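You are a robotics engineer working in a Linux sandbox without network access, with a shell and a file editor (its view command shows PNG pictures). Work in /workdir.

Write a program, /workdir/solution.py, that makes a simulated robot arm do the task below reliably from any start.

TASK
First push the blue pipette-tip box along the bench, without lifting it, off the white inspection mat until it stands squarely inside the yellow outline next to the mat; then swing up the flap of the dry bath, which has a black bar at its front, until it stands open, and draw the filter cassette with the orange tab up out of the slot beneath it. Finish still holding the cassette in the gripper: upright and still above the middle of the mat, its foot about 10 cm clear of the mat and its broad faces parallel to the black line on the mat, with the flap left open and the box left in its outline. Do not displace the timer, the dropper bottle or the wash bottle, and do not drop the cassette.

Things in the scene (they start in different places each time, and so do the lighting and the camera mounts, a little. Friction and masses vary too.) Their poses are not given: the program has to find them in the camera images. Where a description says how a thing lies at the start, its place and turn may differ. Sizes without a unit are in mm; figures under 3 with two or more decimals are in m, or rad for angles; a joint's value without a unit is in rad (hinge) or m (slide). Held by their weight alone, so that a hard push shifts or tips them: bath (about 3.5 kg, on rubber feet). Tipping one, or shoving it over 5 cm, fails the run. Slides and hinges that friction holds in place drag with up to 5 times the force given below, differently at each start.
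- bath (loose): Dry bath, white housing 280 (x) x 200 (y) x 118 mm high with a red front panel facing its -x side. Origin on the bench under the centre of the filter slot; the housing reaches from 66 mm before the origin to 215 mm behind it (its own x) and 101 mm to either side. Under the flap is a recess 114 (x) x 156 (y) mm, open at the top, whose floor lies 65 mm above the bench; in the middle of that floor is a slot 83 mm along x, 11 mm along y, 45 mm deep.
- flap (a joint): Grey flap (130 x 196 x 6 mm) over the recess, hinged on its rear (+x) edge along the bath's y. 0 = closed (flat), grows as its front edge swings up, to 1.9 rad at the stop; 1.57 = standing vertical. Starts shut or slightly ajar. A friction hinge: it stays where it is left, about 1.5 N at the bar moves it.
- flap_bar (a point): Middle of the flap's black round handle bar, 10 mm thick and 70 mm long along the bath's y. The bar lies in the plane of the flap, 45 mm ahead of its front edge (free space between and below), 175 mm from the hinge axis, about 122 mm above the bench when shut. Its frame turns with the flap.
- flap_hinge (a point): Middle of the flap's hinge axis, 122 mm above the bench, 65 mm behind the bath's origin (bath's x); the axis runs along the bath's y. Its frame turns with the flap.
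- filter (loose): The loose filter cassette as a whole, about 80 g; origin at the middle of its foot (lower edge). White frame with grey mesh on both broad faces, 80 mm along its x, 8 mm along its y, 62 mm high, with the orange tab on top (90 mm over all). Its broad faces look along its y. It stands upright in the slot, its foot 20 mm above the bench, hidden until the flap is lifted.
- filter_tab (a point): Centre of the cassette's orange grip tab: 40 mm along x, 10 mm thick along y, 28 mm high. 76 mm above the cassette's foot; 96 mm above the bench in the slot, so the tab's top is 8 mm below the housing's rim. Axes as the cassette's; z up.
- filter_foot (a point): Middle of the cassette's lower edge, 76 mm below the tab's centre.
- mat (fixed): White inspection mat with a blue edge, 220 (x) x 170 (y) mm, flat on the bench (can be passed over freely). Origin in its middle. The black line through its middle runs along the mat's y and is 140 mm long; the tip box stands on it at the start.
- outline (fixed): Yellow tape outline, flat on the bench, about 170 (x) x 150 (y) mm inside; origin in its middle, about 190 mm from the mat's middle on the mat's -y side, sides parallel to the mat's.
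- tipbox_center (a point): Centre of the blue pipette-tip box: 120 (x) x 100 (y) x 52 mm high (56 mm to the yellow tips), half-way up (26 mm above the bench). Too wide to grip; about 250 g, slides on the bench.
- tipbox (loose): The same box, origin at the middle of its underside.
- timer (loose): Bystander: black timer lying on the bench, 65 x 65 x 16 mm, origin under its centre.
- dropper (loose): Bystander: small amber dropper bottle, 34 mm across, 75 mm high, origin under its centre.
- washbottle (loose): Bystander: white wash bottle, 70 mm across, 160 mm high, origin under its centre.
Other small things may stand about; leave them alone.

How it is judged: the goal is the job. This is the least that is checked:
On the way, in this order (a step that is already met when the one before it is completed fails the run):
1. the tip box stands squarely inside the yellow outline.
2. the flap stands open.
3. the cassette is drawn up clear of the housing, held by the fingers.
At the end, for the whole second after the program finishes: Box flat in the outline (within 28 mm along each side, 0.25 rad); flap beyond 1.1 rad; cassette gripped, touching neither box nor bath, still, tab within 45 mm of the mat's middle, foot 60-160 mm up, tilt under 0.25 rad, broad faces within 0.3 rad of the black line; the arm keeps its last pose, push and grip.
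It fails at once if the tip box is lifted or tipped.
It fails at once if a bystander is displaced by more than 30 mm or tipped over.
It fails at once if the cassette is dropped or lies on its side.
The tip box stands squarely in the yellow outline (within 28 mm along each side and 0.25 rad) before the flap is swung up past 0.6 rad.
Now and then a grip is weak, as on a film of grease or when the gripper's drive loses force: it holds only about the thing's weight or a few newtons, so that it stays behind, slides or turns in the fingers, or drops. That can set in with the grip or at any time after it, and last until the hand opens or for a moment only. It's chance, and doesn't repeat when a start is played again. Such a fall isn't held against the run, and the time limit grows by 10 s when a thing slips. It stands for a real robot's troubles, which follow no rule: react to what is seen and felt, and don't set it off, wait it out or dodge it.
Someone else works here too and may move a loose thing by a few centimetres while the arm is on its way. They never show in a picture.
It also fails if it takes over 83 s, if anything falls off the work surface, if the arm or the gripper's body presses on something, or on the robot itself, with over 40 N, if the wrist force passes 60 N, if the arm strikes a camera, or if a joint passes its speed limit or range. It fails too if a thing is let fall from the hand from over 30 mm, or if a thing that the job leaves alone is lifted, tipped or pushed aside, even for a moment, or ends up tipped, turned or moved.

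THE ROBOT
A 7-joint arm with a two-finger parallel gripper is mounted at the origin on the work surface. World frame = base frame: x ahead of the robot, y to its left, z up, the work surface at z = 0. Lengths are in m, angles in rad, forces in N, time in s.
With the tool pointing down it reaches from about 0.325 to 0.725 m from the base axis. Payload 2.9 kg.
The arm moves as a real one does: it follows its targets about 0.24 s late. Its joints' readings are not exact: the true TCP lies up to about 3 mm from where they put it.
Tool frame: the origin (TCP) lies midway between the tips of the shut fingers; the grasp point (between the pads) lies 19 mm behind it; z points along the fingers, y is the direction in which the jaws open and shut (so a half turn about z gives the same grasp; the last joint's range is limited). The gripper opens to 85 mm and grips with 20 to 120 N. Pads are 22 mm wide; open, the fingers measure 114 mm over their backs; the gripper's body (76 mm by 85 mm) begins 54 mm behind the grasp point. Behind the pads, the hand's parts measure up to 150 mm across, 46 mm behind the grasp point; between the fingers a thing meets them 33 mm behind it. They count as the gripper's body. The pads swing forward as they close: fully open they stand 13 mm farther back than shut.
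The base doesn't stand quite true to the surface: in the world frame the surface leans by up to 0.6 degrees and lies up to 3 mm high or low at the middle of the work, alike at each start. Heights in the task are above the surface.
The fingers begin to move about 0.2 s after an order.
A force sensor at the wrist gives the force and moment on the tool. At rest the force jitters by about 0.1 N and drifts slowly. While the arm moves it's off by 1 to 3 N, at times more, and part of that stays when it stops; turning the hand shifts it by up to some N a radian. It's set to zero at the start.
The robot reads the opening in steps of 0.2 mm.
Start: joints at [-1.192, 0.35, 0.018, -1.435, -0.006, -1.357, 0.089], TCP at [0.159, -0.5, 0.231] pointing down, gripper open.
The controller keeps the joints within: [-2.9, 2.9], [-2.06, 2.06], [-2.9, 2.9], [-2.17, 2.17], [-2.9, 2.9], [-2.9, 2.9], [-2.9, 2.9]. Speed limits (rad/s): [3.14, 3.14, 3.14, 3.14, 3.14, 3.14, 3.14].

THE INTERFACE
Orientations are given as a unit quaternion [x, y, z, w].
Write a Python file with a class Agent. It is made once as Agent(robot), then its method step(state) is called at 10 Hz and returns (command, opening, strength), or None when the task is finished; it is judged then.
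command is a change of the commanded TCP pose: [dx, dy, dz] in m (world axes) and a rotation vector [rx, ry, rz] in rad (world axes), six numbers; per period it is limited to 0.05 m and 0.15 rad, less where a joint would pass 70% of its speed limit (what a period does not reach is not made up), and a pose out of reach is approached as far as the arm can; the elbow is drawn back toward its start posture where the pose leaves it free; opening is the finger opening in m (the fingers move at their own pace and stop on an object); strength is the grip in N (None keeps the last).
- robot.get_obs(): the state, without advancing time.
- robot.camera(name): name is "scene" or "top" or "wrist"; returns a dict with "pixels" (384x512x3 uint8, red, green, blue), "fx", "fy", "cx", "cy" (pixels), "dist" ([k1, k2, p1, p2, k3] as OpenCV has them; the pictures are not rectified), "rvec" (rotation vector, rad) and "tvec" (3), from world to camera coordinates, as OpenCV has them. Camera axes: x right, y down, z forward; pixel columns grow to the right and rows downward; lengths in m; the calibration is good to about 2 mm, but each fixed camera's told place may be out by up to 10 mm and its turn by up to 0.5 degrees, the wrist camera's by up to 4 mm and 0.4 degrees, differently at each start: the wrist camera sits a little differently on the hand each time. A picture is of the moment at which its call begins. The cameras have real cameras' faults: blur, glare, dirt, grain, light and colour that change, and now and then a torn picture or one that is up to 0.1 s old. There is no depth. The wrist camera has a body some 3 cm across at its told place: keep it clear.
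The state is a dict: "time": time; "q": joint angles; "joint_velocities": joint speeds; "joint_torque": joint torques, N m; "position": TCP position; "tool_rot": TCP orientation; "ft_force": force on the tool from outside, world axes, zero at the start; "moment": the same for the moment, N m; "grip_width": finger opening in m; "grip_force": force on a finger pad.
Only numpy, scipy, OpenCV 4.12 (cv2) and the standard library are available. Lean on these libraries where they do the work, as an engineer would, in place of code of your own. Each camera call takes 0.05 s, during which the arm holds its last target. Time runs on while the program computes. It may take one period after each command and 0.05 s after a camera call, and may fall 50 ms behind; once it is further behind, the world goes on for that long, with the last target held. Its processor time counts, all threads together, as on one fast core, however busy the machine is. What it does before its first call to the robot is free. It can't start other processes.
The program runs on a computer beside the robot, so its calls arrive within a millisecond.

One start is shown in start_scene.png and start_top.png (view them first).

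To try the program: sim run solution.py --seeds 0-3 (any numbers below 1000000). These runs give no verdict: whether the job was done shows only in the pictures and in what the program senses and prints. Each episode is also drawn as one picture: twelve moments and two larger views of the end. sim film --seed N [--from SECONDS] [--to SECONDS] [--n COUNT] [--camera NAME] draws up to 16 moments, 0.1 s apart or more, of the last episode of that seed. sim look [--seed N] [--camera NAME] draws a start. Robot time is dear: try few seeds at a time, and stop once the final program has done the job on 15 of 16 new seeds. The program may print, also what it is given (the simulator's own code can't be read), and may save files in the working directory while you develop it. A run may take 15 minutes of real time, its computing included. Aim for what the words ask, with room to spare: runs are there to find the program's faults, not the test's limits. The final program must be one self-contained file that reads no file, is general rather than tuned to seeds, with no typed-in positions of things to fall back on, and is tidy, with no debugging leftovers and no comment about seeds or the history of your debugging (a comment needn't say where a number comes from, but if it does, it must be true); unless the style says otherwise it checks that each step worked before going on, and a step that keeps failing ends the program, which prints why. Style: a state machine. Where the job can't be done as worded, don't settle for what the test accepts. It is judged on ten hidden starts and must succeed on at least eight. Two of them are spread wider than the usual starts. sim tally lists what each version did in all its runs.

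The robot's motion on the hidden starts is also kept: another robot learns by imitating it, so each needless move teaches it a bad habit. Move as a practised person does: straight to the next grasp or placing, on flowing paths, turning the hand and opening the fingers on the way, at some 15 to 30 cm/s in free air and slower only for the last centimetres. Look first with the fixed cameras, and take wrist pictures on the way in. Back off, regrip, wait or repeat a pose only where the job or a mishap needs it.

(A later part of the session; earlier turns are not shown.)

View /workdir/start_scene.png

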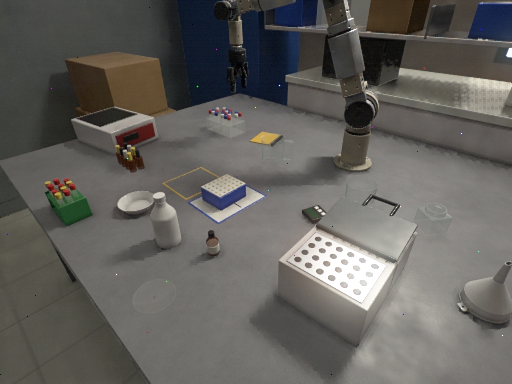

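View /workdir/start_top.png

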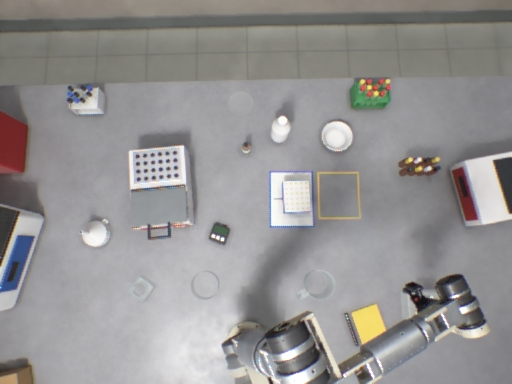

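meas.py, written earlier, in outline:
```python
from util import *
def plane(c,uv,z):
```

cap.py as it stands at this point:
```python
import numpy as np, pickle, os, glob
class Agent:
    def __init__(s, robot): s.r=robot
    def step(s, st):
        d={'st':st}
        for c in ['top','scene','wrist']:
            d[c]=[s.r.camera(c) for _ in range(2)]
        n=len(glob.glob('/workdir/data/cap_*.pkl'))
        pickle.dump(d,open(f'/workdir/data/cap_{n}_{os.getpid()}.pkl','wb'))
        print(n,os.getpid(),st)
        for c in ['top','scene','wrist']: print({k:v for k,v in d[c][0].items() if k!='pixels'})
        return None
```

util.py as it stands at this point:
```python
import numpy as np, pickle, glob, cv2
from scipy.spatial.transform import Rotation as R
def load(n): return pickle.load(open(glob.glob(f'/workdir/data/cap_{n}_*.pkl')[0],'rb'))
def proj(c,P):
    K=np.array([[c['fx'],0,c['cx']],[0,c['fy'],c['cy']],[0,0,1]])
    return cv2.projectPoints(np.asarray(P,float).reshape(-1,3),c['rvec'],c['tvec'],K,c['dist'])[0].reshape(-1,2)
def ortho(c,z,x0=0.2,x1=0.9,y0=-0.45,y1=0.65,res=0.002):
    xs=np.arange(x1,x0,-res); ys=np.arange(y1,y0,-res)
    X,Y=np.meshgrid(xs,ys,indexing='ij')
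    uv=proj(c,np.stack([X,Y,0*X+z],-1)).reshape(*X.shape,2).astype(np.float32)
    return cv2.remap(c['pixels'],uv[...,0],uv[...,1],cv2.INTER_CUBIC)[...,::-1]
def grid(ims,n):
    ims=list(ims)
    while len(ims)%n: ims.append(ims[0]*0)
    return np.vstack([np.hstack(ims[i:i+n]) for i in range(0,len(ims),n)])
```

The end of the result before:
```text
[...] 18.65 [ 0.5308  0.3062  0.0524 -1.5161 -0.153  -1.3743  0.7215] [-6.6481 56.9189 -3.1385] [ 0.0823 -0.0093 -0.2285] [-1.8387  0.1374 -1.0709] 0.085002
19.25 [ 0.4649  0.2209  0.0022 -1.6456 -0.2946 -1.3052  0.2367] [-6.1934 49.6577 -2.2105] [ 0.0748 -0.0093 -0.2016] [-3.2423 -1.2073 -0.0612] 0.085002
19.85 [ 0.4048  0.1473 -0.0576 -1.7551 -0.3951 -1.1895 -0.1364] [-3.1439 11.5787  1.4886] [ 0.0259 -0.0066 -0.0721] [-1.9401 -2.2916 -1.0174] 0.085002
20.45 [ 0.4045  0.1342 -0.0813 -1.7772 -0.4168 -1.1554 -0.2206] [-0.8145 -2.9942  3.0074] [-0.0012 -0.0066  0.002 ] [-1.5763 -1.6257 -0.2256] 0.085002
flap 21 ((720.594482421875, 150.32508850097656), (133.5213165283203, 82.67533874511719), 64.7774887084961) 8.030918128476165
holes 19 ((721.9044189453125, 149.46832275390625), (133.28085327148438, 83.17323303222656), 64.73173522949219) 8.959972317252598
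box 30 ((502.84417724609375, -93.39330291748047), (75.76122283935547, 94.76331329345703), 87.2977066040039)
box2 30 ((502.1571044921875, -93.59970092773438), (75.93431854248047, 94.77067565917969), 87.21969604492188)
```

```bash
cd /workdir; cat > meas2.py <<'E'
from meas import *
yaw=np.radians(64.75-90); cen=np.array([.7212,.150])
org=cen-0.142*np.array([np.cos(yaw),np.sin(yaw)])
ims=[view(W[k],org,yaw,.120,(-.14,.23),.125) for k in ['flap','holes','bar','bar2','front']]
ims.append(view([p[3] for p in pics if p[:2]==('x','top')][0],org,yaw,.120,(-.14,.23),.125))
cv2.imwrite('m.png',grid(ims,3))
Rz=np.array([[np.cos(yaw),-np.sin(yaw)],[np.sin(yaw),np.cos(yaw)]])
for k,z in [('flap',.12),('holes',.12)]:
    g=W[k]['pixels'].mean(2); m=(g<140).astype(np.uint8)
    n,lab,stt,cen=cv2.connectedComponentsWithStats(m)
    ok=(stt[:,4]>150)&(stt[:,4]<450)&(abs(stt[:,2]-stt[:,3])<4)
    print(((plane(W[k],cen[ok],z)[:,:2]-org)@Rz*1000).round(1).T)
ims=[view(c,[.508,-.098],0.14,0,(-.14,.14),.3) for c in [pics[6][3],pics[7][3],W['box'],W['x']]]
cv2.imwrite('m2.png',grid(ims,1)[::1])
E
python3 meas2.py
```

View /workdir/m.png

View /workdir/m2.png

```text
[[182.6 182.6 182.7 182.6 182.6 182.6 155.  155.1 155.1 155.  155.  155.1 127.6 127.5 127.6 127.6 127.5 127.5 100.1 100.   99.9  99.9 100.   99.9]
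 [-66.6 -39.9 -13.2  13.4  40.2  66.8 -66.7 -40.1 -13.3  13.4  40.1  66.8 -66.7 -40.  -13.2  13.4  40.   66.9 -66.6 -40.  -13.1  13.4  40.2  66.8]]
[[184.5 184.3 184.3 184.3 184.2 184.3 156.7 156.7 156.7 156.6 156.7 156.7 128.9 129.  129.1 129.  129.  129.1 101.2 101.3 101.4 101.5 101.4 101.5]
 [-66.7 -40.2 -13.5  13.2  39.8  66.3 -66.8 -40.1 -13.4  13.1  39.7  66.4 -66.8 -40.1 -13.5  13.   39.8  66.5 -66.9 -40.2 -13.6  13.1  39.9  66.5]]
```

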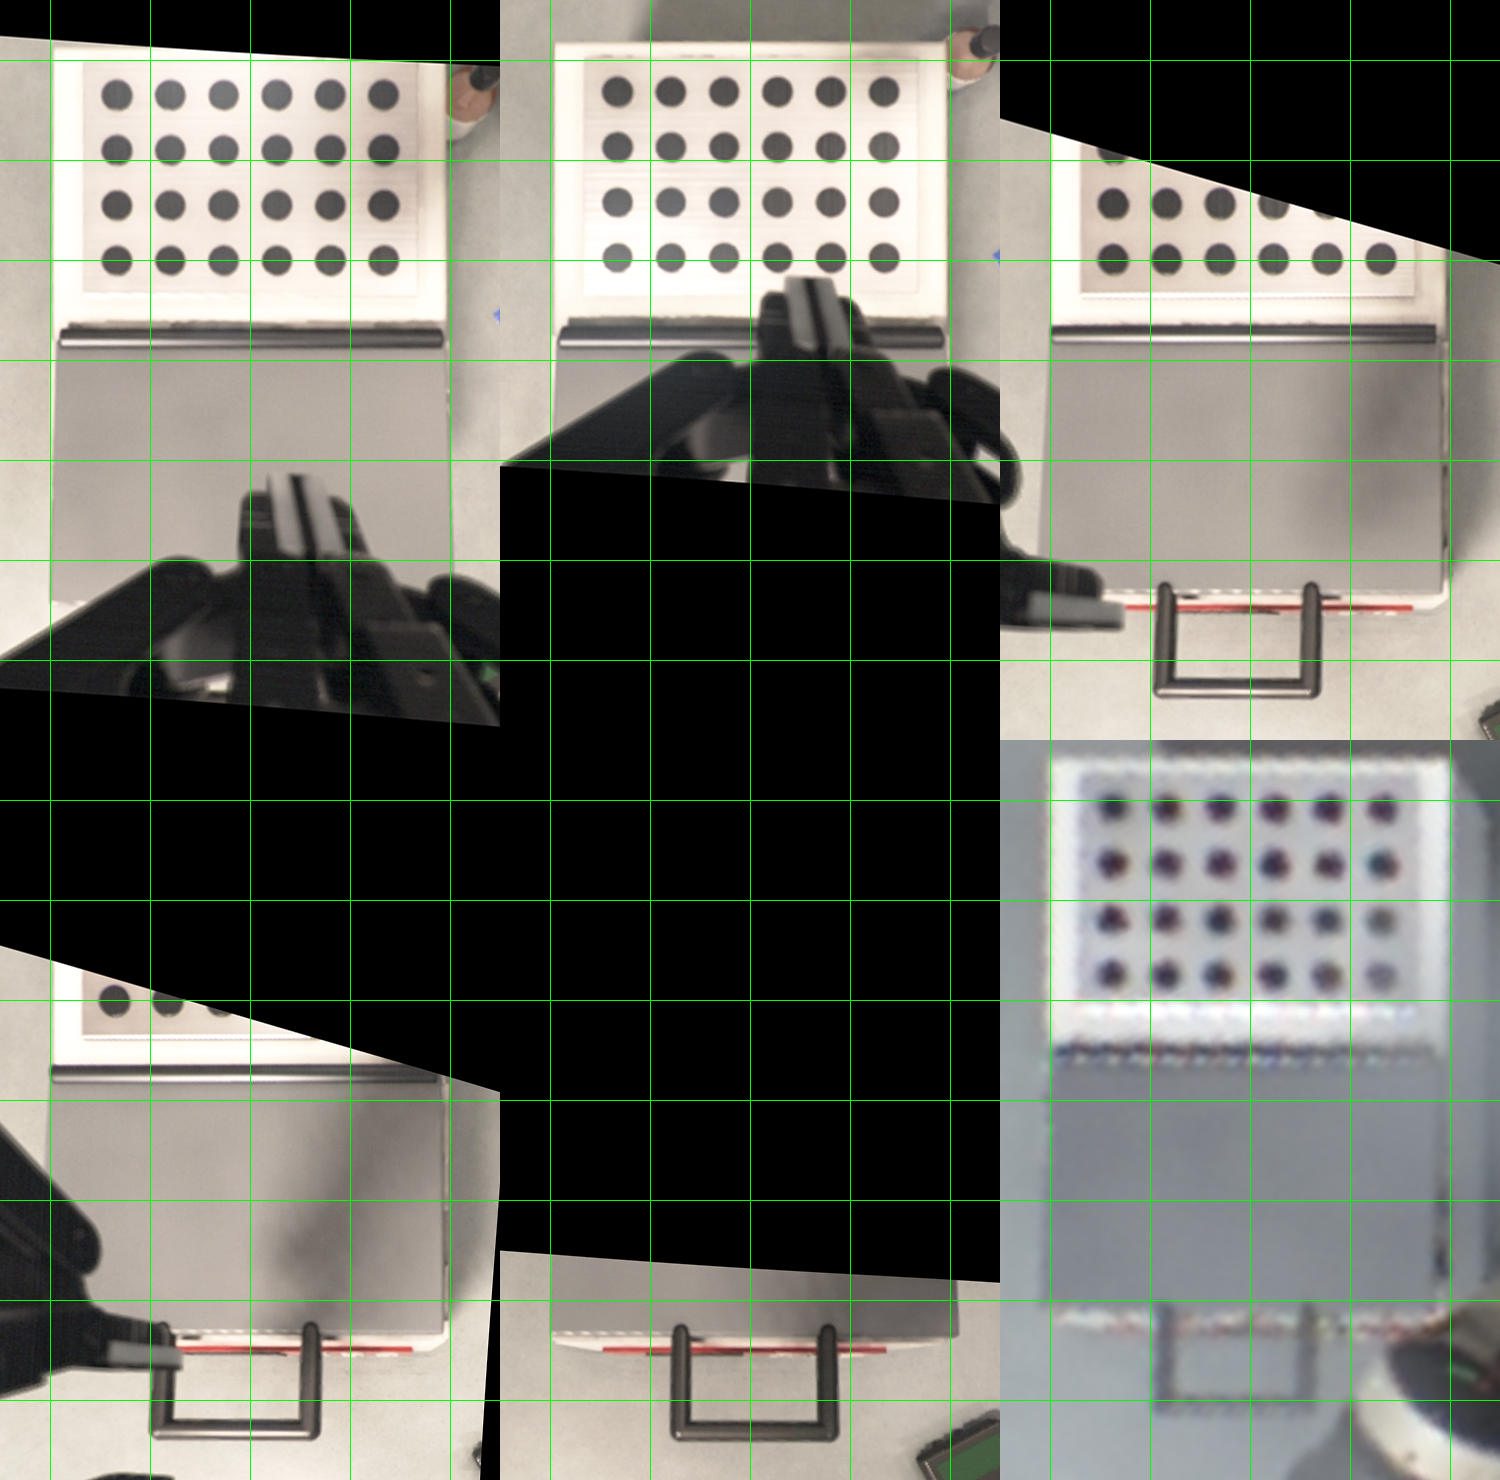

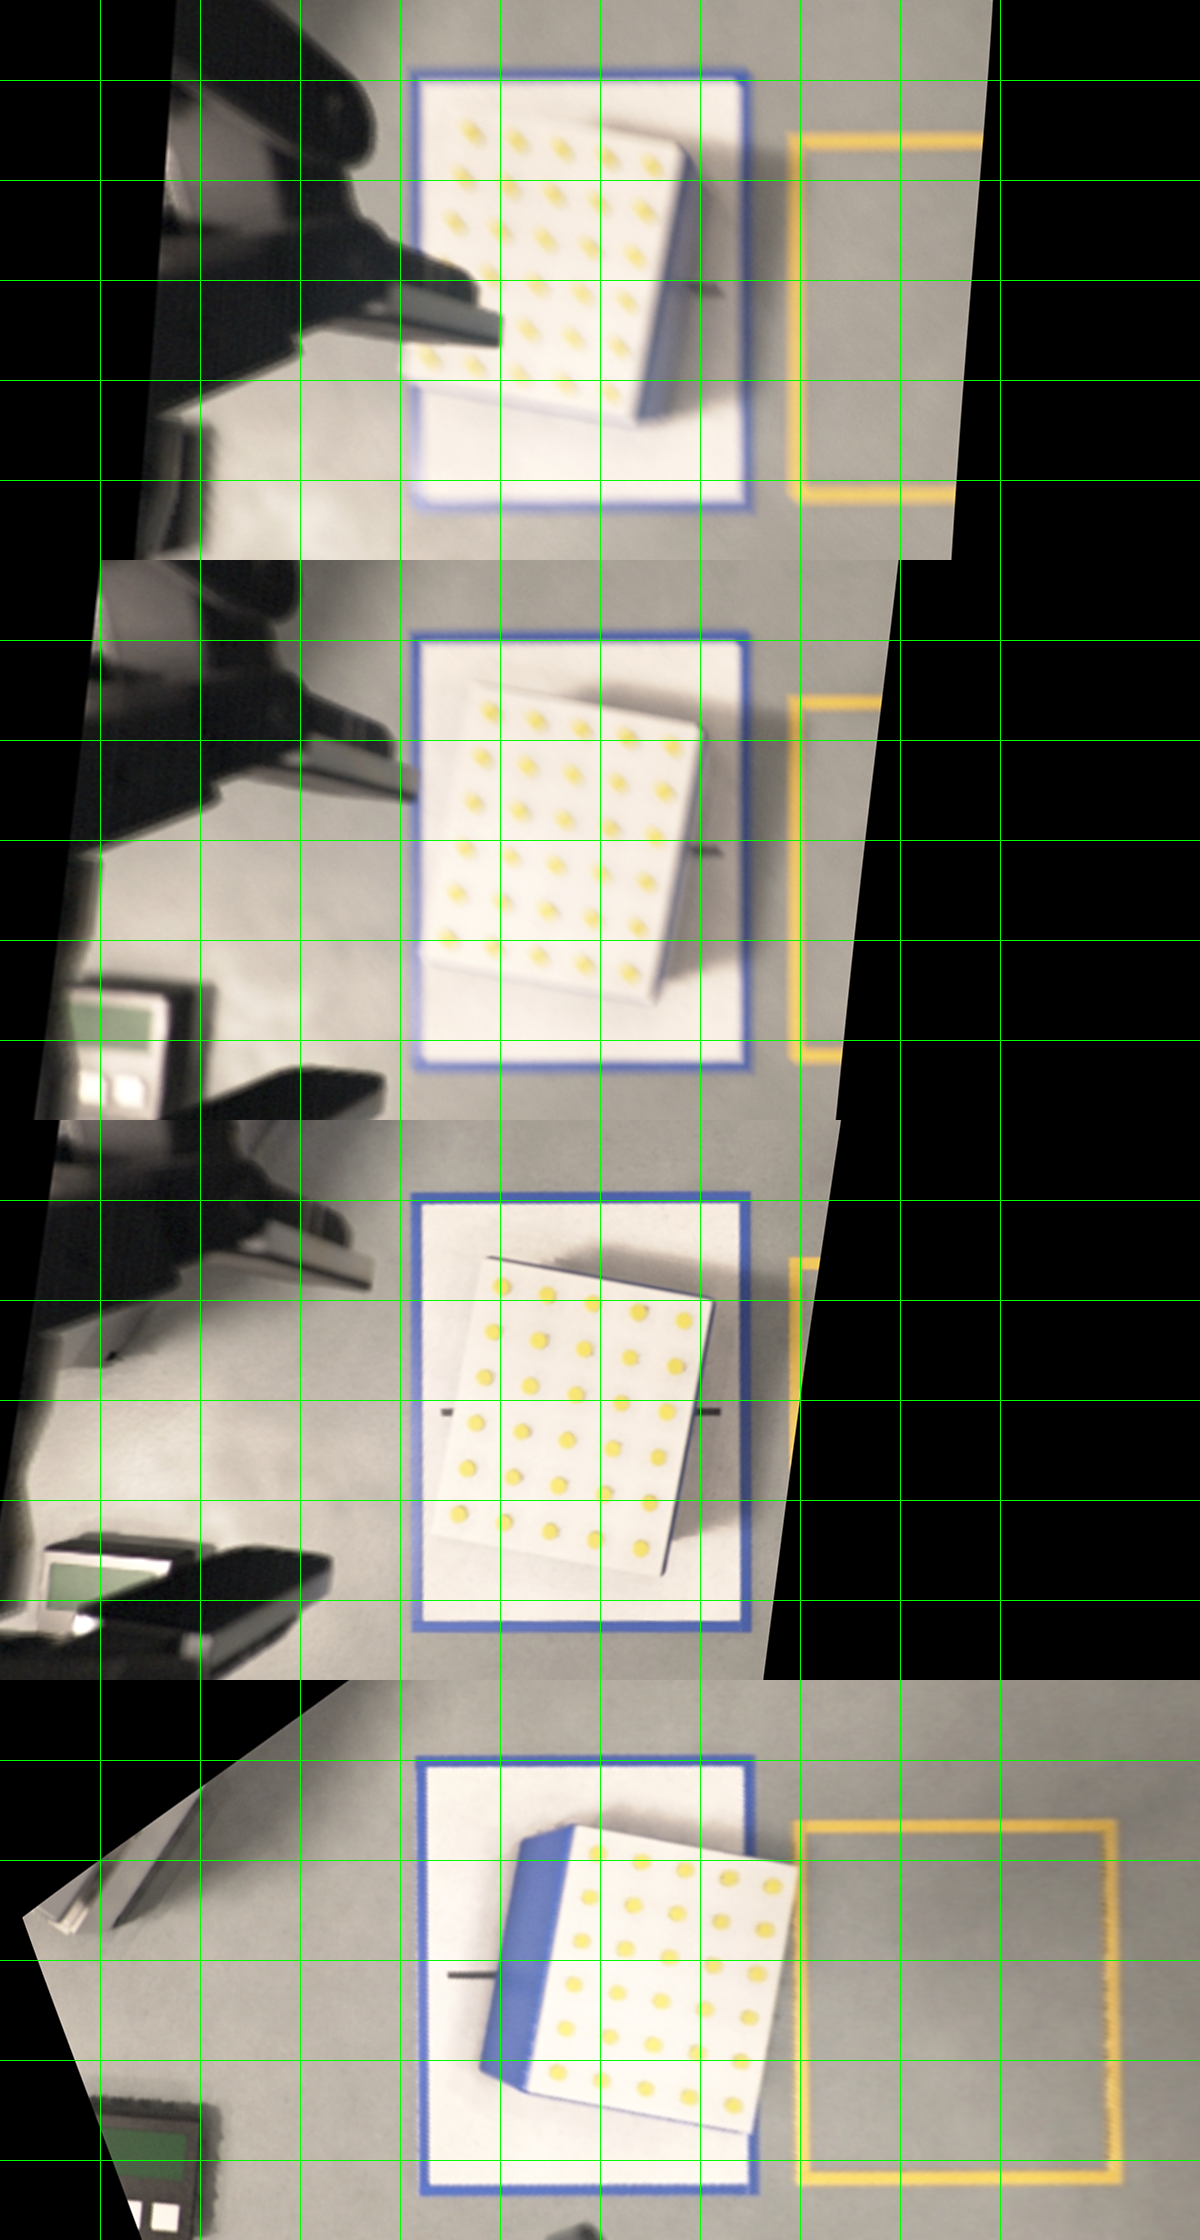

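```bash
cd /workdir; mv data/cap_* /tmp/; cat > cap.py <<'E'
import numpy as np, pickle, os, glob
class Agent:
    def __init__(s, robot): s.r=robot
    def step(s, st):
        d={'st':st}
        for c,n in [('top',3),('scene',2)]:
            d[c]=[s.r.camera(c) for _ in range(n)]
        pickle.dump(d,open(f'/workdir/data/tmp_{os.getpid()}.pkl','wb'))
        print('PID',os.getpid())
        return None
E
sim run cap.py --seeds 0-35 > cap.out; python3 - <<'E'
import re,os
for s,p in re.findall(r'seed (\d+): ran.*?PID (\d+)',open('cap.out').read(),re.S): os.rename(f'data/tmp_{p}.pkl',f'data/cap_{s}_0.pkl')
from util import *
def avg(cs):
    c=dict(cs[0]); c['pixels']=np.median([k['pixels'] for k in cs],0).astype(np.uint8); return c
cv2.imwrite('m.png',grid([ortho(avg(load(i)['top']),0.03,.28,.86,-.33,.25,0.0018) for i in range(36)],6))
E
```

View /workdir/m.png

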